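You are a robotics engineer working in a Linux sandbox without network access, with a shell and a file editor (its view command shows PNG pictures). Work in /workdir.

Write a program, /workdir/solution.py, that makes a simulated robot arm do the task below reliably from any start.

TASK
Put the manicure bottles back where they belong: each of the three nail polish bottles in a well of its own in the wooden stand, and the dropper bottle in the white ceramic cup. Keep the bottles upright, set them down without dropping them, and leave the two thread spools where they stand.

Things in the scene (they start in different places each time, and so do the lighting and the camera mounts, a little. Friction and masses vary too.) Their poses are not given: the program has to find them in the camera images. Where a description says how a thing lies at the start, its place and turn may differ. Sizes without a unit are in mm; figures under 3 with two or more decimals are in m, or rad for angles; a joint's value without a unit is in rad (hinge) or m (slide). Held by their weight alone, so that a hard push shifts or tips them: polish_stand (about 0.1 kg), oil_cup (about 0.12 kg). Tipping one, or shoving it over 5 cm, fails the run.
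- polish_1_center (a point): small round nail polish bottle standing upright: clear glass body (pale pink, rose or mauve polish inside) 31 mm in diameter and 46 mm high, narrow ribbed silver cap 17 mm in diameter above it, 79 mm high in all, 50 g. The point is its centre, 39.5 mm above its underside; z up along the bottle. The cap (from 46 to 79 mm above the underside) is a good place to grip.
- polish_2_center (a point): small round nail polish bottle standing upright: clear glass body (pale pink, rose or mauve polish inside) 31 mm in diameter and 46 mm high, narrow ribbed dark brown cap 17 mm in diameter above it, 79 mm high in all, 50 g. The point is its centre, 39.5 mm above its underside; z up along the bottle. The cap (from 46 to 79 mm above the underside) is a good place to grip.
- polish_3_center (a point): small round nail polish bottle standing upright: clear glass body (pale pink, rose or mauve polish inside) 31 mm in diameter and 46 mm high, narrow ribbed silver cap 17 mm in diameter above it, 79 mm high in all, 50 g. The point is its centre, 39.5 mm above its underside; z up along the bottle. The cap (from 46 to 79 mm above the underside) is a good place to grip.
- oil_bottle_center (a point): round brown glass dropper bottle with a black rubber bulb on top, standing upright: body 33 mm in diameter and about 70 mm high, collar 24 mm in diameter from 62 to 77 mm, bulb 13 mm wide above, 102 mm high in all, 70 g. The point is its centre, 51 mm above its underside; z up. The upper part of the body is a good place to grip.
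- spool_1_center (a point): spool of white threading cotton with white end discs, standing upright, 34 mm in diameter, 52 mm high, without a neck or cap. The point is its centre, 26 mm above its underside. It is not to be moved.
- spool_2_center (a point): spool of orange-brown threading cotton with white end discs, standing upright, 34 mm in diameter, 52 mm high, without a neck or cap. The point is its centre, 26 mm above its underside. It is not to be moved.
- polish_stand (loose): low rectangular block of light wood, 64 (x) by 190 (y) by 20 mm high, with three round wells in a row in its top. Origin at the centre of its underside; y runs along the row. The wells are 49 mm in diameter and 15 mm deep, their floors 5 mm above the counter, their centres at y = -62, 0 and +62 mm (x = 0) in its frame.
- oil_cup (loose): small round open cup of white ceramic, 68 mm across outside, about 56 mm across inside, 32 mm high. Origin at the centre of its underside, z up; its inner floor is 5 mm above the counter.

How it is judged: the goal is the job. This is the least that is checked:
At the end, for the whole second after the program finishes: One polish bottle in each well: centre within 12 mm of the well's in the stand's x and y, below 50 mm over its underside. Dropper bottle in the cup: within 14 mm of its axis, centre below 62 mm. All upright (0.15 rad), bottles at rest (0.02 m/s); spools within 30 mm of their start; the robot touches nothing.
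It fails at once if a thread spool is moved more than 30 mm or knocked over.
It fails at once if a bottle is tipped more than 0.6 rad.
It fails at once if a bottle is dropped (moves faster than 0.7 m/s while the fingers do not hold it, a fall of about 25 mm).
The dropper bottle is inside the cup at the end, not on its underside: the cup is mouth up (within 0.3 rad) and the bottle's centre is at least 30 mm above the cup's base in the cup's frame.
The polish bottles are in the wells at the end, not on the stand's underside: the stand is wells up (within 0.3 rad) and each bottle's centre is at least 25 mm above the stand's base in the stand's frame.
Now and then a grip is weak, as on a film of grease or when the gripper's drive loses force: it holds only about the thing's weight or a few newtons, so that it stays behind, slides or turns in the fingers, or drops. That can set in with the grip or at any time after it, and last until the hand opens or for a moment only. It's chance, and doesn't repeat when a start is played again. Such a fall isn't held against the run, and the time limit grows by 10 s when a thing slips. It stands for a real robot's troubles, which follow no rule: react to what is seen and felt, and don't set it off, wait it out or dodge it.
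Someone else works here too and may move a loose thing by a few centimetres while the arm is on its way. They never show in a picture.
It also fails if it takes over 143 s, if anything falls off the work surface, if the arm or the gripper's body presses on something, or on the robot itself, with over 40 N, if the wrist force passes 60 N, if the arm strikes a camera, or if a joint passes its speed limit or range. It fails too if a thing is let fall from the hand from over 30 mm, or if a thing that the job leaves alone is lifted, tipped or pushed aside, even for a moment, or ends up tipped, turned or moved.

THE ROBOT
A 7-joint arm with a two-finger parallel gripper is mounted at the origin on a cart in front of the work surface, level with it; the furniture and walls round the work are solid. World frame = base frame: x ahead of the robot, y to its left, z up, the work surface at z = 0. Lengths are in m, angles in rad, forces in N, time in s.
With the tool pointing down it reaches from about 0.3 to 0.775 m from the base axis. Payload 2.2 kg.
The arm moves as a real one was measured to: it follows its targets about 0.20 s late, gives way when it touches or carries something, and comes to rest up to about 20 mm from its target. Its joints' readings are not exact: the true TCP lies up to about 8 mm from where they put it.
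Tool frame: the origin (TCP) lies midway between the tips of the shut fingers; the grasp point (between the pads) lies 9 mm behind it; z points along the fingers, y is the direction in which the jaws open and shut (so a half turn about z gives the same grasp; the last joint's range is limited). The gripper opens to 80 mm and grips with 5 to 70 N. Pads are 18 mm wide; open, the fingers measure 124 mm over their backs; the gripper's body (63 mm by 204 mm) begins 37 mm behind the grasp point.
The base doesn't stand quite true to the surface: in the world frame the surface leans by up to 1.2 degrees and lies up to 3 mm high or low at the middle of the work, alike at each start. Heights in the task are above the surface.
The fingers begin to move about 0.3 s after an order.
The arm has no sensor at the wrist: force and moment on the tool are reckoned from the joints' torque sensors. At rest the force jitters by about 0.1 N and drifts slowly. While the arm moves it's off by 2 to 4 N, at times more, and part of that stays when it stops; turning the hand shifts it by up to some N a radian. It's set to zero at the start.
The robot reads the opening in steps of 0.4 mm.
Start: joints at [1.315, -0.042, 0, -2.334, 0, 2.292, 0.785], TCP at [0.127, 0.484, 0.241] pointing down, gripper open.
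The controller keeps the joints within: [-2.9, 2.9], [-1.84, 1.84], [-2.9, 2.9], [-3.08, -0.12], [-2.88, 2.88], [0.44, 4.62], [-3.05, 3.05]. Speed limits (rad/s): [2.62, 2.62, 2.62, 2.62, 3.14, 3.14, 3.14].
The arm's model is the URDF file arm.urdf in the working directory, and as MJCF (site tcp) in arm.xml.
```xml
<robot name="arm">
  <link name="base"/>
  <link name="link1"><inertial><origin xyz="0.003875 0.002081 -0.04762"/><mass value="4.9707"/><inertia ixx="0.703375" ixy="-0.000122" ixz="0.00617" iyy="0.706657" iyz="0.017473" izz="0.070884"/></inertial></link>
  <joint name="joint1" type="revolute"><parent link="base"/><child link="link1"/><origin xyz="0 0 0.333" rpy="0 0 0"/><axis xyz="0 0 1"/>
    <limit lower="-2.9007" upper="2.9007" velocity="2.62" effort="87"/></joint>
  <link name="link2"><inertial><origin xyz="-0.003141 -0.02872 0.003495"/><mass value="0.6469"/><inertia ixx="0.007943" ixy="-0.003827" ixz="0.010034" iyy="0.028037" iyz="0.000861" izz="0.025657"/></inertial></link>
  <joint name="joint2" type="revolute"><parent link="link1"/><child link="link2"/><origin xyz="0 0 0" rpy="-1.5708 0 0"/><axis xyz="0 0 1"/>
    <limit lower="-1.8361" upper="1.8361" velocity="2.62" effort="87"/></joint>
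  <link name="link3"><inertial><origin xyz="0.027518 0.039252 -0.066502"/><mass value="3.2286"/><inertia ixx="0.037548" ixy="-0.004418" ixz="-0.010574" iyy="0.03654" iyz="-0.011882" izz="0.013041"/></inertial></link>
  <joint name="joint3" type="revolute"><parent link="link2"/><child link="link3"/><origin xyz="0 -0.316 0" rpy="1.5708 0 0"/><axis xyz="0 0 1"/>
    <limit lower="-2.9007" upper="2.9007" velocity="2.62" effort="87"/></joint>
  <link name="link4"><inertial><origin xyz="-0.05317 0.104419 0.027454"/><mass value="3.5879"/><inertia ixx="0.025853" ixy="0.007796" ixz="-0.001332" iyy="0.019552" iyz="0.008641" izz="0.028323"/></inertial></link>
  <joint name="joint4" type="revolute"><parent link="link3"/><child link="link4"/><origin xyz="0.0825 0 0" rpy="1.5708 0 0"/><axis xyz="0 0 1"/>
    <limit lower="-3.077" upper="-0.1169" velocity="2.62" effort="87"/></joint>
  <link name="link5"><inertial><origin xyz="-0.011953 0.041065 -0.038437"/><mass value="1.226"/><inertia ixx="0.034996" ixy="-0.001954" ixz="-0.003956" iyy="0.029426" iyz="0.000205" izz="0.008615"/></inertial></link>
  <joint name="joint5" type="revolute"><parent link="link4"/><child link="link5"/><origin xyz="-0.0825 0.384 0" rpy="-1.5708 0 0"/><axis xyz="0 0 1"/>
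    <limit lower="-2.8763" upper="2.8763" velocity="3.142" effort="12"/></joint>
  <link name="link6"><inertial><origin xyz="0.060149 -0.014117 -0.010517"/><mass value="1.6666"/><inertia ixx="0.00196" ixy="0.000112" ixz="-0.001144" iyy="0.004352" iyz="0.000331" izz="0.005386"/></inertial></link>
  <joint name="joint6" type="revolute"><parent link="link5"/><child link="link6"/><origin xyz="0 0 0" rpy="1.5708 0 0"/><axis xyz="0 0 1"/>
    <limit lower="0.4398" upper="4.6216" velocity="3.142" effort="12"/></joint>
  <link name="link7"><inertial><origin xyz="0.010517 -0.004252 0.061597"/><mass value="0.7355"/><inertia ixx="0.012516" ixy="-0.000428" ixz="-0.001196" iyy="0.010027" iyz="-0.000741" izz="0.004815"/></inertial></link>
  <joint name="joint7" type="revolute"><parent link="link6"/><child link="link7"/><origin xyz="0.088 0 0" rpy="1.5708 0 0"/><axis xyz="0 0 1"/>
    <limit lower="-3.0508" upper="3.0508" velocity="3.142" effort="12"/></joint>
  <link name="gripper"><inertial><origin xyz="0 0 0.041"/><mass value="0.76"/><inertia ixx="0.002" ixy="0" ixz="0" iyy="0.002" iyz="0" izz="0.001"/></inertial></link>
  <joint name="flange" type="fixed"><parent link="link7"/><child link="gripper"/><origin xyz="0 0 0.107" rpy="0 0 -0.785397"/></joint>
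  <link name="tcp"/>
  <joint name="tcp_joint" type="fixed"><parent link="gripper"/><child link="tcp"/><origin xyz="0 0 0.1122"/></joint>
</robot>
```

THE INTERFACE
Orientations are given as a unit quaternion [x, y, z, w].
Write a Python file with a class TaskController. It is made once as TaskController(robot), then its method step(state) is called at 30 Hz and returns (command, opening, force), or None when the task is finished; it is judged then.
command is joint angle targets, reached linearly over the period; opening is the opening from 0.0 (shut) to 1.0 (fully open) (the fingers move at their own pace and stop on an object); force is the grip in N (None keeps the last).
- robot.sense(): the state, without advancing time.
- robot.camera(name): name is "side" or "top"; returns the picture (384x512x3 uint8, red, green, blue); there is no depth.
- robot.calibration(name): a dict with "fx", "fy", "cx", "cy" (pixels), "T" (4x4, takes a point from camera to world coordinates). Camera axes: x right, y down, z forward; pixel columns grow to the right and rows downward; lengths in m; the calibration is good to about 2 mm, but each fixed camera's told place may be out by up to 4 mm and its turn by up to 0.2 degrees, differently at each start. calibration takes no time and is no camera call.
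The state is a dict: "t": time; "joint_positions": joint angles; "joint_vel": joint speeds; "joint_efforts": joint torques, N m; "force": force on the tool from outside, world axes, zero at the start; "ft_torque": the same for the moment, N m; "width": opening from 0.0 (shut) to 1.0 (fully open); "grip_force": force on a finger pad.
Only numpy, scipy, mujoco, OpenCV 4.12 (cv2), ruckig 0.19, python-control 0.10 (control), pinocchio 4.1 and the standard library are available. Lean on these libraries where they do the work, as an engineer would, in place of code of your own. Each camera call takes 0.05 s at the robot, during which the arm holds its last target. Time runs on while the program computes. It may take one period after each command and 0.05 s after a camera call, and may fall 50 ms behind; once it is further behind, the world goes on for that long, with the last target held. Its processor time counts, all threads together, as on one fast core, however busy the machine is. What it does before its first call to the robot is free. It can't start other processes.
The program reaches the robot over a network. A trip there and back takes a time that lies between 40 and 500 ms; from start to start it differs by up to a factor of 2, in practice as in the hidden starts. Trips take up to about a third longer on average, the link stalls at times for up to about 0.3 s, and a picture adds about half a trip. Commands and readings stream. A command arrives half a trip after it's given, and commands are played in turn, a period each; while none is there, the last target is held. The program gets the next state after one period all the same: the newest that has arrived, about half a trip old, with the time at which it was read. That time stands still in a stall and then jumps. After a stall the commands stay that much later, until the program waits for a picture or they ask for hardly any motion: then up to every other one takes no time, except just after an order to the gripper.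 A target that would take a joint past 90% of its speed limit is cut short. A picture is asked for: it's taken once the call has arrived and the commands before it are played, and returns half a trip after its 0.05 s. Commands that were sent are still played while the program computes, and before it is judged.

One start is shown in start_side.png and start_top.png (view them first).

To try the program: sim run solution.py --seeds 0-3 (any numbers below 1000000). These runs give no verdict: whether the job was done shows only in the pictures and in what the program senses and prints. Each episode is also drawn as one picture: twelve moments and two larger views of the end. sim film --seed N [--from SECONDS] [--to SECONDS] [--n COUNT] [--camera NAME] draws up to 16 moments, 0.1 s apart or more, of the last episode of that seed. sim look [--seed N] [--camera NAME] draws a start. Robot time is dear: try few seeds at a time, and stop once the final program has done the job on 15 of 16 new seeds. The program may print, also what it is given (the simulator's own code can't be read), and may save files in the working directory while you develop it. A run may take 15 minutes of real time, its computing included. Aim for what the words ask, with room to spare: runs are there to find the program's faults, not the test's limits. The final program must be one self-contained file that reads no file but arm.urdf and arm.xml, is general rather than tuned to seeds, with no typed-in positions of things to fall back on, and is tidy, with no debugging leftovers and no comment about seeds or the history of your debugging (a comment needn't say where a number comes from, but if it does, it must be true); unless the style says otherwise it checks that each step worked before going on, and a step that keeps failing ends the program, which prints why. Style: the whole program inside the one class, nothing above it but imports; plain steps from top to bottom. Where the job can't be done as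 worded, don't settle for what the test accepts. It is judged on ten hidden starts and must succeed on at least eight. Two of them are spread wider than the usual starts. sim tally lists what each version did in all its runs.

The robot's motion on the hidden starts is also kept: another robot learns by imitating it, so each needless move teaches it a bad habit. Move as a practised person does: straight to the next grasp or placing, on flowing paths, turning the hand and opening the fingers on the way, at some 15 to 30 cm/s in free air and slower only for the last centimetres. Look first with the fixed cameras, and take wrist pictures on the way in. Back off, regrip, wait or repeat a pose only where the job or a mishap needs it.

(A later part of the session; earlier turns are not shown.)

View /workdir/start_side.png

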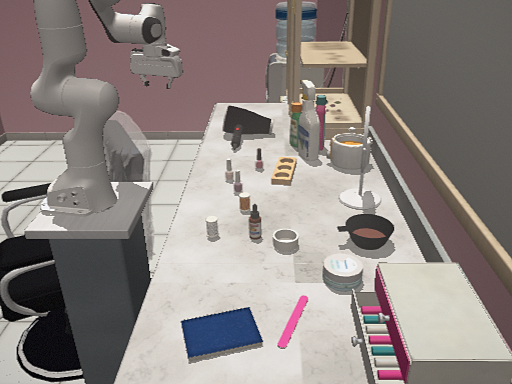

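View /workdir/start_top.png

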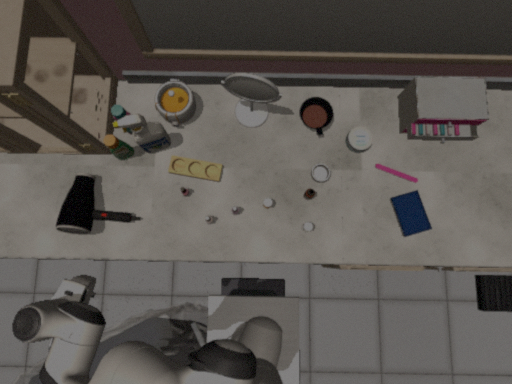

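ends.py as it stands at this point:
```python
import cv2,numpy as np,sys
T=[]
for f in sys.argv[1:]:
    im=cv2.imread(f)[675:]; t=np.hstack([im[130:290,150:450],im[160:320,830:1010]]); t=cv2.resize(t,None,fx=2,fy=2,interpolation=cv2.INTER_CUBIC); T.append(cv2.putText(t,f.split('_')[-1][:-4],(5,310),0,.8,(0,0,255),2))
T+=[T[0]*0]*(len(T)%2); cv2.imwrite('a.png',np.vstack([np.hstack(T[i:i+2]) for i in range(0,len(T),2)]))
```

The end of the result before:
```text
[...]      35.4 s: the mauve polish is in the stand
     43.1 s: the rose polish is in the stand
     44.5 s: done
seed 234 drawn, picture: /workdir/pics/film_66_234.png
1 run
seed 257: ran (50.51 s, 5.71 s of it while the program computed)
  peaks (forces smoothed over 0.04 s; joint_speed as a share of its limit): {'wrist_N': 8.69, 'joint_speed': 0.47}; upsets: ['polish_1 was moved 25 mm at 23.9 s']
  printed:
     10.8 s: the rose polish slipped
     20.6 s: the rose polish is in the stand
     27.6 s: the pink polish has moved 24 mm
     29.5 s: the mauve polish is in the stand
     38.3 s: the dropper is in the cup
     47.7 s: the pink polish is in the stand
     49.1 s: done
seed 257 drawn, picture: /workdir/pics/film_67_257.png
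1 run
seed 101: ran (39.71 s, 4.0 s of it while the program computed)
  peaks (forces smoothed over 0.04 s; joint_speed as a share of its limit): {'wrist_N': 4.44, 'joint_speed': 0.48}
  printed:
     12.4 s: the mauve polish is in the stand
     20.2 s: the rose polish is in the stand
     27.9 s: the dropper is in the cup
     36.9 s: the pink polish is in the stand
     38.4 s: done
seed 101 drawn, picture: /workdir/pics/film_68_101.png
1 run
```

```bash
cd /workdir; md5sum solution.py; sim run solution.py --seeds 300-307 | grep -v 'is in the\|drawn'; python ends.py pics/film_*_30[0-7].png pics/film_6[5-8]_*.png
```

View /workdir/a.png

```text
613596c8231477f8fc2694ce53739379  solution.py
seed 300: ran (40.5 s, 3.91 s of it while the program computed)
  peaks (forces smoothed over 0.04 s; joint_speed as a share of its limit): {'wrist_N': 7.23, 'joint_speed': 0.34}; upsets: ['polish_1 was moved 15 mm at 12.7 s']
  printed:
     14.3 s: the pink polish has moved 16 mm
     39.1 s: done
seed 301: ran (37.88 s, 4.95 s of it while the program computed)
  peaks (forces smoothed over 0.04 s; joint_speed as a share of its limit): {'wrist_N': 7.51, 'joint_speed': 0.38}; upsets: ['polish_1 was moved 23 mm at 7.0 s']
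  printed:
      7.8 s: the pink polish has moved 23 mm
     36.5 s: done
seed 302: ran (41.8 s, 6.67 s of it while the program computed)
  peaks (forces smoothed over 0.04 s; joint_speed as a share of its limit): {'wrist_N': 8.58, 'joint_speed': 0.49}; upsets: ['polish_1 was moved 35 mm at 19.1 s']
  printed:
     20.8 s: the pink polish has moved 33 mm
     28.6 s: the mauve polish has slid 6 mm in the fingers
     40.5 s: done
seed 303: ran (42.58 s, 3.17 s of it while the program computed)
  peaks (forces smoothed over 0.04 s; joint_speed as a share of its limit): {'wrist_N': 5.92, 'joint_speed': 0.5}
  printed:
      7.9 s: the rose polish slipped
     41.2 s: done
seed 304: ran (40.63 s, 3.9 s of it while the program computed)
  peaks (forces smoothed over 0.04 s; joint_speed as a share of its limit): {'wrist_N': 6.51, 'joint_speed': 0.41}
  printed:
     39.3 s: done
seed 305: ran (39.98 s, 3.39 s of it while the program computed)
  peaks (forces smoothed over 0.04 s; joint_speed as a share of its limit): {'wrist_N': 4.11, 'joint_speed': 0.4}; upsets: ['polish_1 was moved 32 mm at 4.0 s']
  printed:
      5.4 s: the pink polish has moved 27 mm
     38.6 s: done
seed 306: ran (38.42 s, 4.24 s of it while the program computed)
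  peaks (forces smoothed over 0.04 s; joint_speed as a share of its limit): {'wrist_N': 7.07, 'joint_speed': 0.47}; upsets: ['polish_1 was moved 31 mm at 9.5 s']
  printed:
     11.0 s: the pink polish has moved 30 mm
     37.1 s: done
seed 307: ran (42.74 s, 6.38 s of it while the program computed)
  peaks (forces smoothed over 0.04 s; joint_speed as a share of its limit): {'wrist_N': 7.52, 'joint_speed': 0.42}
  printed:
     41.4 s: done
8 run
```

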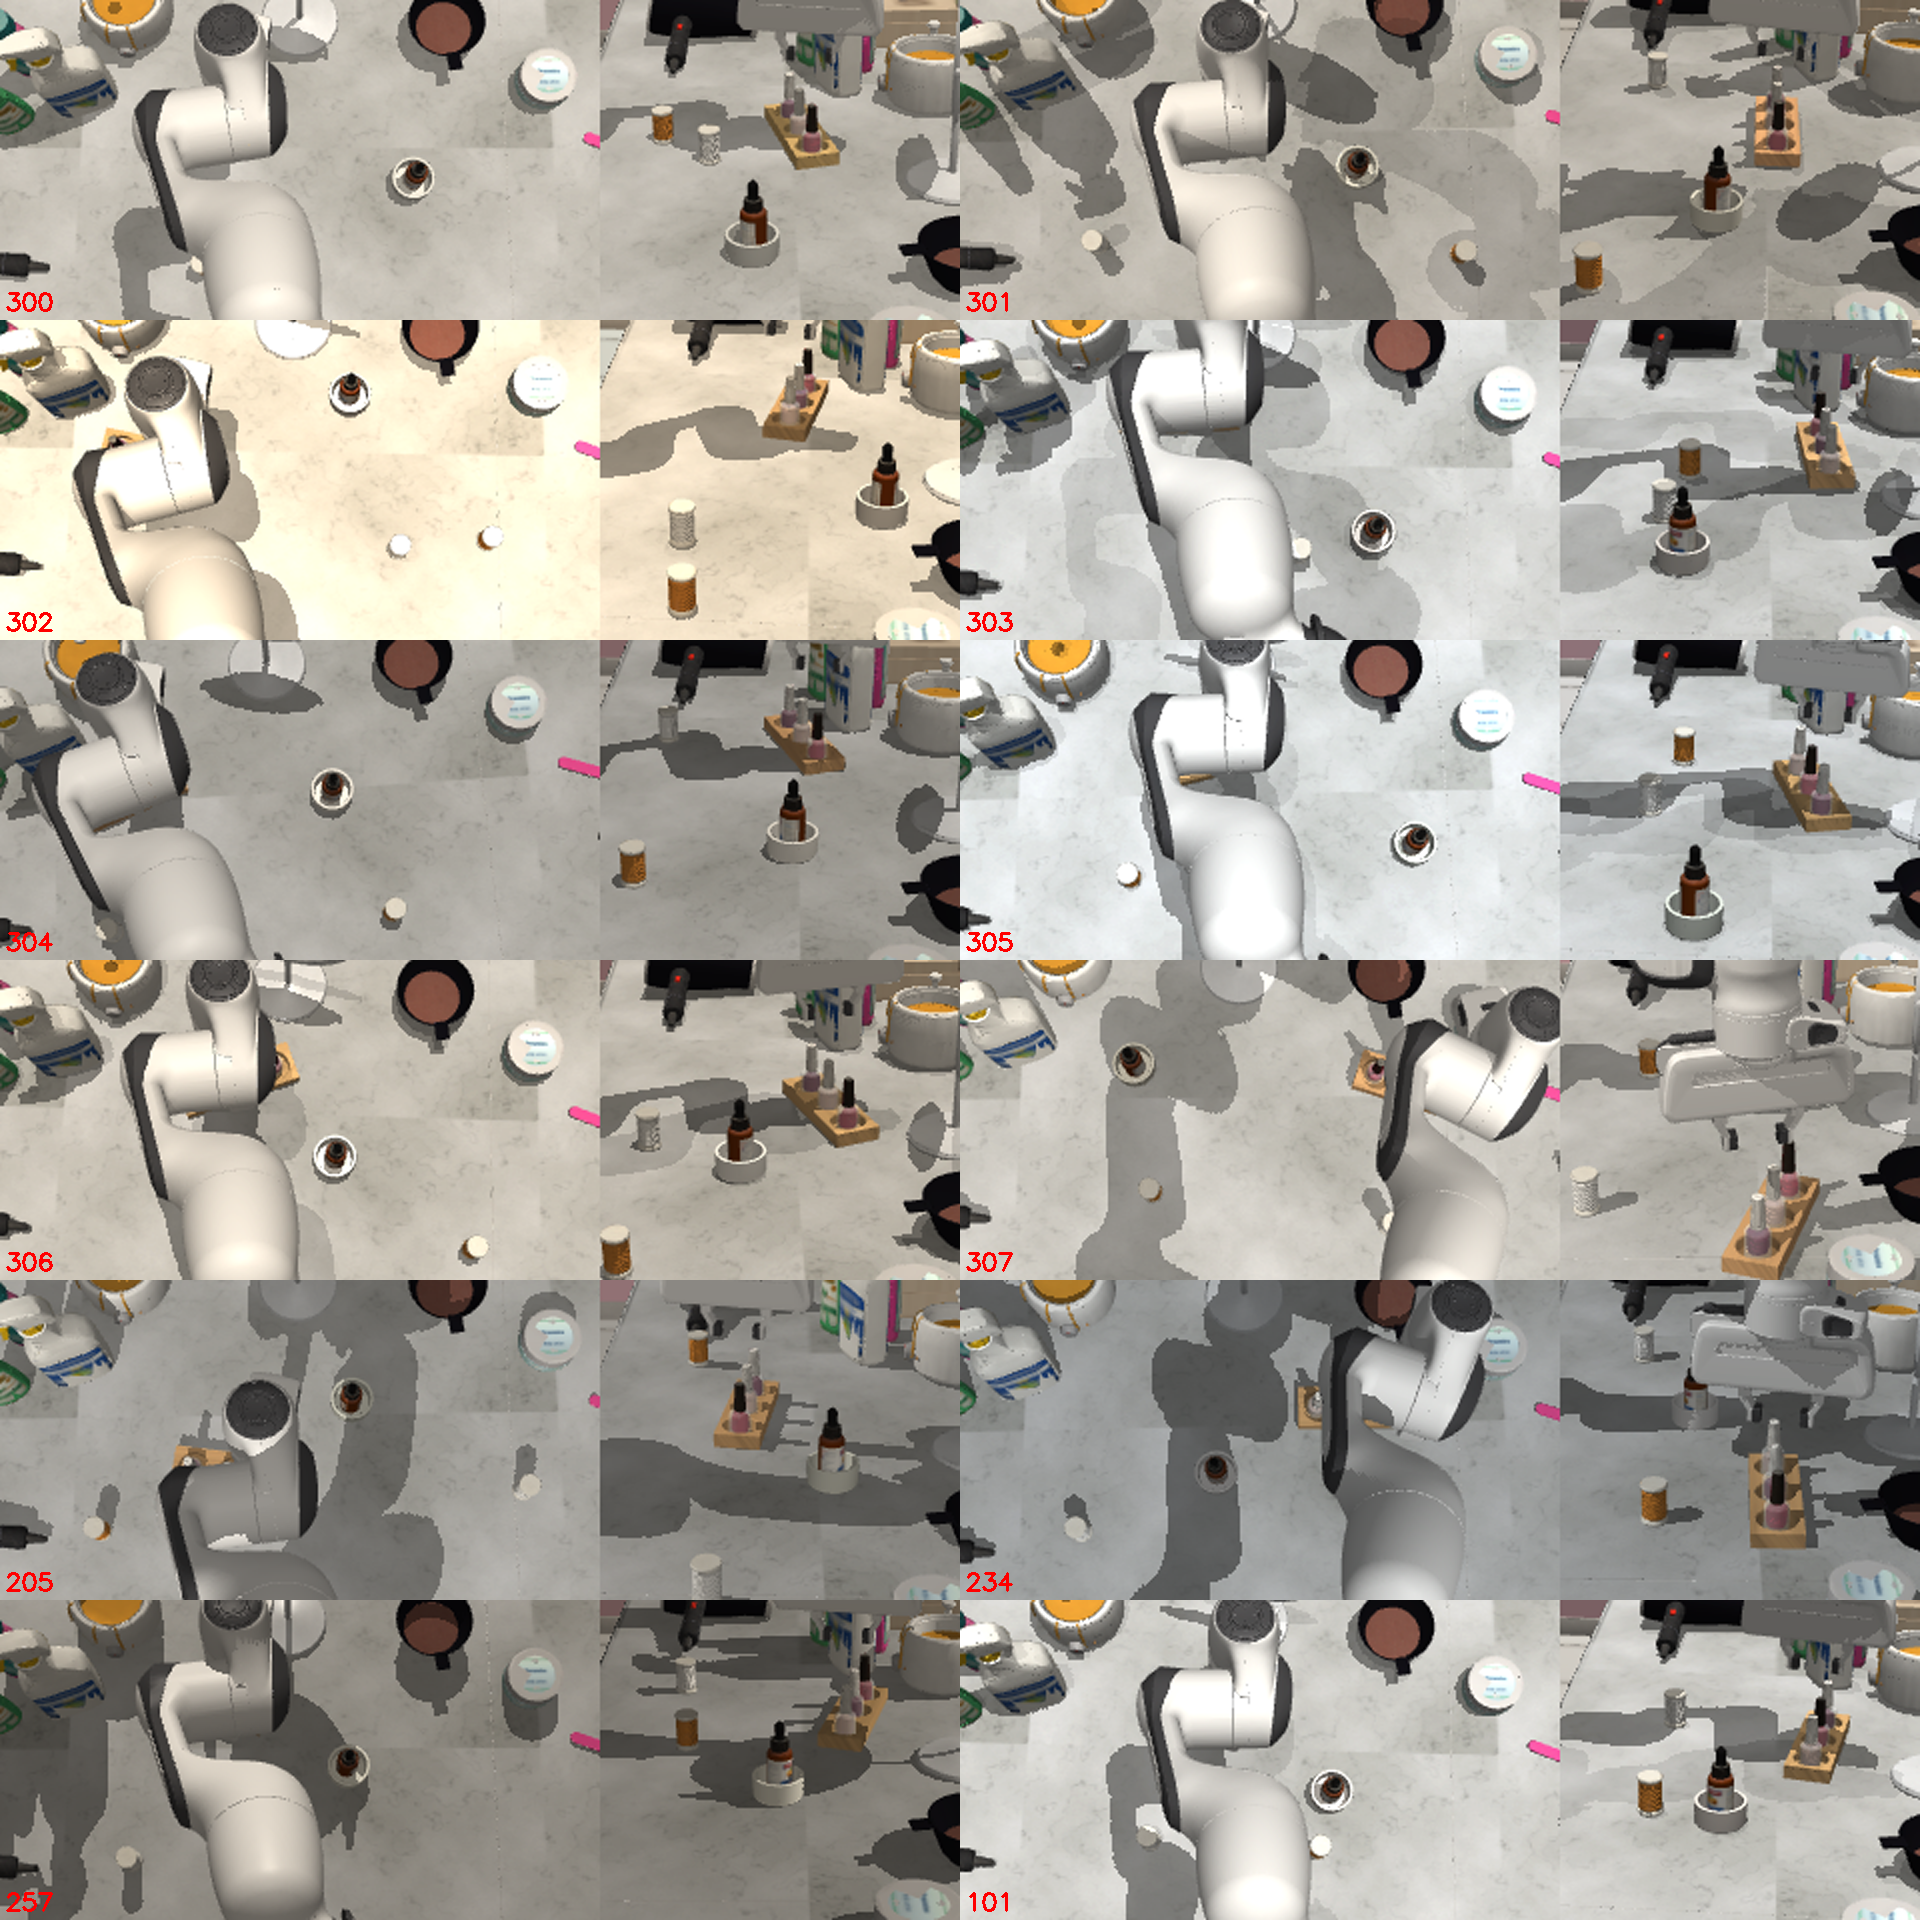

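```bash
cd /workdir && md5sum solution.py && sim run solution.py --seeds 308-315 | grep -v 'drawn'; python ends.py pics/film_*_30[8-9].png pics/film_*_31[0-5].png; ls pics | tail -20
```

```text
613596c8231477f8fc2694ce53739379  solution.py
seed 308: ran (37.74 s, 3.96 s of it while the program computed)
  peaks (forces smoothed over 0.04 s; joint_speed as a share of its limit): {'wrist_N': 4.28, 'joint_speed': 0.4}; upsets: ['polish_1 was moved 21 mm at 5.4 s']
  printed:
      6.4 s: the pink polish has moved 21 mm
     12.2 s: the mauve polish is in the stand
     19.3 s: the pink polish is in the stand
     26.7 s: the rose polish is in the stand
     35.1 s: the dropper is in the cup
     36.4 s: done
seed 309: ran (37.08 s, 3.52 s of it while the program computed)
  peaks (forces smoothed over 0.04 s; joint_speed as a share of its limit): {'wrist_N': 6.26, 'joint_speed': 0.37}
  printed:
     11.5 s: the rose polish is in the stand
     19.4 s: the pink polish is in the stand
     26.3 s: the mauve polish is in the stand
     34.2 s: the dropper is in the cup
     35.7 s: done
seed 310: ran (38.46 s, 3.03 s of it while the program computed)
  peaks (forces smoothed over 0.04 s; joint_speed as a share of its limit): {'wrist_N': 5.14, 'joint_speed': 0.47}
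  printed:
     12.0 s: the dropper is in the cup
     20.1 s: the rose polish is in the stand
     28.6 s: the mauve polish is in the stand
     35.6 s: the pink polish is in the stand
     37.1 s: done
seed 311: ran (40.18 s, 3.75 s of it while the program computed)
  peaks (forces smoothed over 0.04 s; joint_speed as a share of its limit): {'wrist_N': 6.2, 'joint_speed': 0.26}
  printed:
     13.5 s: the pink polish is in the stand
     22.2 s: the dropper is in the cup
     30.4 s: the rose polish is in the stand
     37.2 s: the mauve polish is in the stand
     38.8 s: done
seed 312: ran (40.73 s, 3.17 s of it while the program computed)
  peaks (forces smoothed over 0.04 s; joint_speed as a share of its limit): {'wrist_N': 6.35, 'joint_speed': 0.35}; upsets: ['polish_1 was moved 31 mm at 18.6 s']
  printed:
     11.4 s: the rose polish is in the stand
     19.4 s: the pink polish has moved 32 mm
     21.3 s: the dropper is in the cup
     29.7 s: the mauve polish is in the stand
     38.0 s: the pink polish is in the stand
     39.4 s: done
seed 313: ran (39.13 s, 3.16 s of it while the program computed)
  peaks (forces smoothed over 0.04 s; joint_speed as a share of its limit): {'wrist_N': 4.77, 'joint_speed': 0.41}; upsets: ['polish_1 was moved 16 mm at 12.8 s']
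  printed:
     11.3 s: the rose polish is in the stand
     14.2 s: the pink polish has moved 17 mm
     19.6 s: the dropper is in the cup
     27.6 s: the mauve polish is in the stand
     36.4 s: the pink polish is in the stand
     37.8 s: done
seed 314: ran (43.34 s, 2.67 s of it while the program computed)
  peaks (forces smoothed over 0.04 s; joint_speed as a share of its limit): {'wrist_N': 9.4, 'joint_speed': 0.42}; upsets: ['polish_1 was moved 18 mm at 4.1 s']
  printed:
      5.1 s: the pink polish has moved 14 mm
     12.2 s: the pink polish is in the stand
     19.9 s: the rose polish is in the stand
     24.1 s: the dropper slipped
     26.3 s: the dropper has moved 6 mm
     32.6 s: the dropper is in the cup
     40.6 s: the mauve polish is in the stand
     42.0 s: done
seed 315: ran (45.34 s, 4.17 s of it while the program computed)
  peaks (forces smoothed over 0.04 s; joint_speed as a share of its limit): {'wrist_N': 6.92, 'joint_speed': 0.28}
  printed:
      8.9 s: the pink polish slipped
     18.6 s: the pink polish is in the stand
     26.7 s: the rose polish is in the stand
     33.9 s: the mauve polish is in the stand
     42.4 s: the dropper is in the cup
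     44.0 s: done
8 run
film_76_301.png
film_76_302.png
film_76_303.png
film_76_304.png
film_76_305.png
film_76_306.png
film_76_307.png
film_84_308.png
film_84_309.png
film_84_310.png
film_84_311.png
film_84_312.png
film_84_313.png
film_84_314.png
film_84_315.png
look_1.png
look_2.png
look_3.png
look_4.png
part_0_5.png
```

View /workdir/a.png

```bash
cd /workdir && sim tally | tail -80; awk 'length>120' solution.py | wc -l; grep -n -i 'seed\|dbg\|open(' solution.py; head -70 solution.py
```

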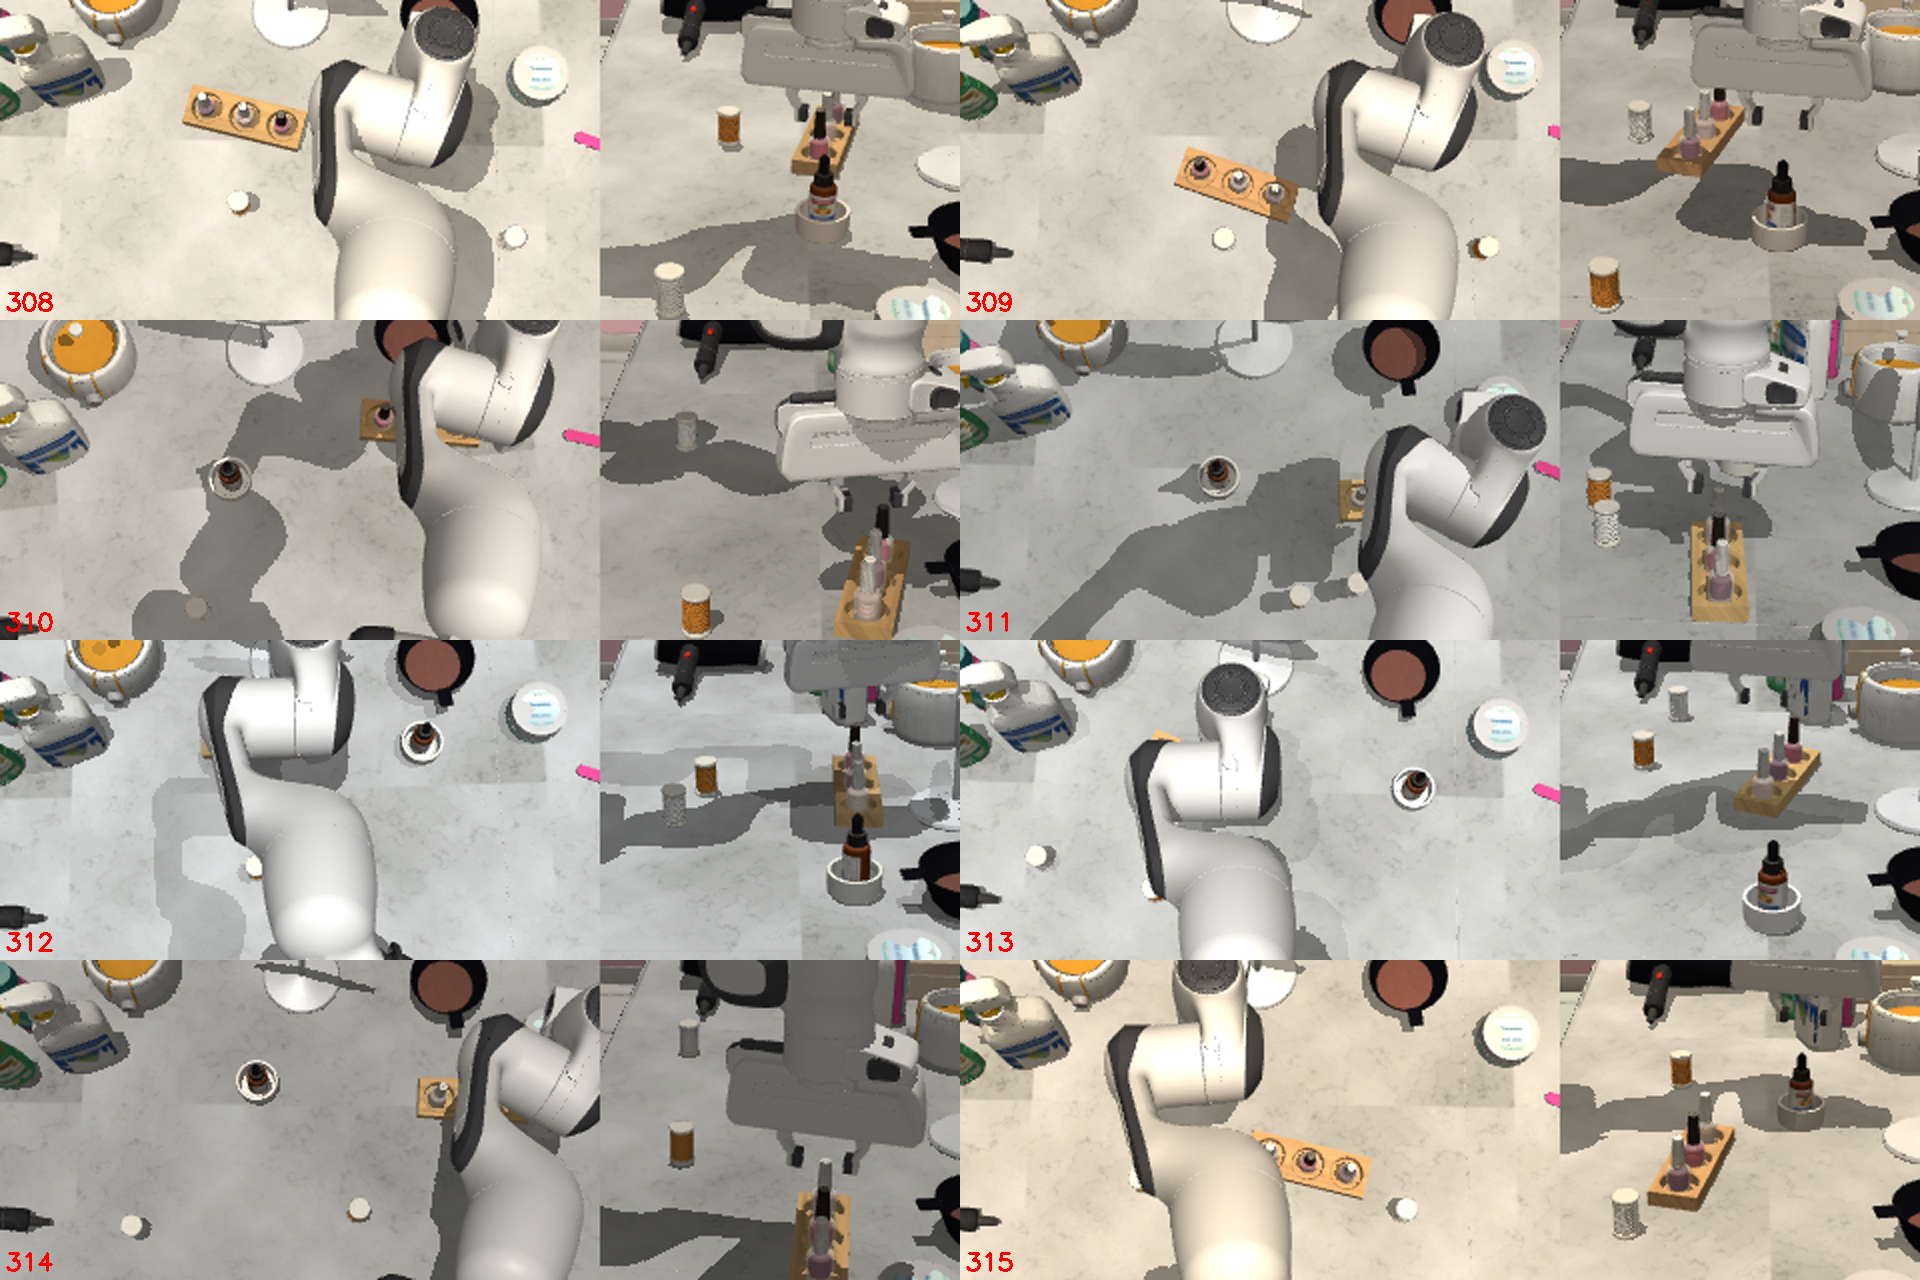

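```text
version 1, snap.py: 25 runs, on seeds 0-15,203,205,207,218,233-234,257-258,267; peak wrist force 0 N, highest fall 0 mm, largest shift of a thing to be left alone 0 mm
version 2, probe.py: 2 runs, on seeds 0-1; peak wrist force 1 N, highest fall 0 mm, largest shift of a thing to be left alone 0 mm
version 3, dev.py: 3 runs, on seeds 0-2; peak wrist force 0 N, highest fall 0 mm, largest shift of a thing to be left alone 0 mm
version 4, dev.py: 2 runs, on seeds 1-2; peak wrist force 31 N, highest fall 0 mm, largest shift of a thing to be left alone 0 mm
version 5, dev.py: 4 runs, on seeds 2-5; peak wrist force 37 N, highest fall 12 mm, largest shift of a thing to be left alone 0 mm
version 6, dev.py: 4 runs, on seeds 3-6; peak wrist force 35 N, highest fall 0 mm, largest shift of a thing to be left alone 0 mm
version 7, dev.py: 9 runs, on seeds 4,7-14; peak wrist force 9 N, highest fall 0 mm, largest shift of a thing to be left alone 0 mm
version 8, dev.py: 2 runs, on seeds 15-16; peak wrist force 11 N, highest fall 1 mm, largest shift of a thing to be left alone 0 mm
version 9, dev.py: 3 runs, on seeds 17-19; peak wrist force 5 N, highest fall 107 mm, largest shift of a thing to be left alone 0 mm
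version 10, solution.py: 8 runs, on seeds 100-107; peak wrist force 8 N, highest fall 0 mm, largest shift of a thing to be left alone 0 mm
version 11, dev.py: 2 runs, on seeds 101,106; peak wrist force 8 N, highest fall 0 mm, largest shift of a thing to be left alone 0 mm
version 12, solution.py as it stands: 20 runs, on seeds 101,205,234,257,300-315; peak wrist force 9 N, highest fall 0 mm, largest shift of a thing to be left alone 0 mm
0
import itertools
import math
from collections import Counter, deque

import cv2
import mujoco
import numpy as np
from scipy.optimize import linear_sum_assignment
from scipy.spatial.distance import cdist


class TaskController:
    """Puts the polish bottles in the stand's wells and the dropper bottle in the cup.

    Things are found by matching drawings of their known shapes to both pictures. One
    Kalman filter holds their places together with the errors of the cameras, of the
    joint readings and of the counter's lie; sightings of the finger pads and of the dark
    disc on the wrist tie the arm to the same frame. The job is the generator `run`.
    """

    DT = 1 / 30
    VIEWS = ("top", "side")
    POLISH = ("pink polish", "rose polish", "mauve polish")
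    BOTTLES = POLISH + ("dropper",)
    THINGS = BOTTLES + ("white spool", "orange spool", "cup", "stand")
    SEARCH_X, SEARCH_Y = (0.26, 0.76), (-0.5, 0.5)  # the part of the counter that the arm can serve
    WELLS = (-0.062, 0.0, 0.062)
    FLOOR = 0.005
    OPEN, GRIP_FORCE = 0.045, 25.0
    BROADSIDE = np.pi / 2  # the hand's yaw at which the side camera sees both pads

    # The servo, fitted to recorded motion: springs and dampers at the joints and at the
    # flange, joint friction, and an uncompensated weight (N) at the hand.
    JOINT_STIFFNESS = np.diag([39, 31, 49, 24, 35, 25, 10])
    JOINT_DAMPING = np.diag([5.3, 7.3, 5.4, 6.1, 3.0, 2.4, 1.3])
    FLANGE_STIFFNESS = np.diag([390, 390, 390, 18, 18, 18])
    FLANGE_DAMPING = np.diag([36, 36, 36, 2.3, 2.3, 2.3])
    FRICTION = np.array([0.75, 1.05, 0.0, 0.75, 0.0, 0.68, 0.38])
    SAG = 3.0
    # True joint angles less their readings, fitted to pictures of the hand; the filter refines them.
    READING_OFFSETS = np.array([-0.002, 0.0015, 0.0045, 0.0, 0.025, -0.014, 0.0])

    # Filter state x: shift and turn of each camera, joint offsets, the counter's height and
    # slopes, then x, y and yaw of each thing.
    JOINTS, COUNTER, FIRST_THING = slice(12, 19), slice(19, 22), 22

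    # Colours are (brightness, redness, yellowness) relative to the bare counter.
    OPPONENT = np.float32([[1 / 3, 1 / 3, 1 / 3], [3, -3, 0], [0.5, 0.5, -1]])
    PAINT = {
        "glass": (-0.38, 0.0, 0.0), "pink": (-0.36, 0.2, 0.05), "rose": (-0.52, 0.48, 0.05),
        "mauve": (-0.55, 0.22, 0.01), "pink top": (-0.1, 0.17, 0.04), "rose top": (-0.3, 0.5, 0.05),
        "mauve top": (-0.28, 0.23, 0.01), "silver": (-0.44, 0.04, 0.02), "silver top": (0.16, 0.02, 0.01),
        "black": (-0.78, 0.07, 0.03), "black top": (-0.42, 0.09, 0.04), "brown": (-0.68, 0.5, 0.15),
        "label": (-0.48, 0.1, 0.03), "white": (-0.36, 0.03, 0.02), "white top": (0.19, 0.04, 0.04),
        "orange": (-0.54, 0.47, 0.22), "wood": (-0.55, 0.33, 0.17), "wood top": (-0.07, 0.63, 0.35),
        "shadow": (-0.42, 0.0, 0.0), "shell": (-0.25, 0.0, 0.0), "rubber": (-0.75, 0.0, 0.0),
        "shell top": (0.0, 0.0, 0.0), "rubber top": (-0.55, 0.0, 0.0),
    }

    HIDDEN = 0.3  # the likeness given to what cannot be seen

    def __init__(self, robot):
        cv2.setNumThreads(1)
        self.robot = robot
        self.model = mujoco.MjModel.from_xml_path("arm.xml")
        self.data = mujoco.MjData(self.model)
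        self.shapes = {name: self.shape_of(name) for name in self.THINGS}
        spread = np.r_[np.tile(np.repeat([0.0025, 0.002], 3), 2), np.full(4, 0.003), np.full(3, 0.008),
                       0.002, 0.012, 0.012, np.zeros(3 * len(self.THINGS))]
        self.x, self.cov = np.zeros(len(spread)), np.diag(spread ** 2)
```

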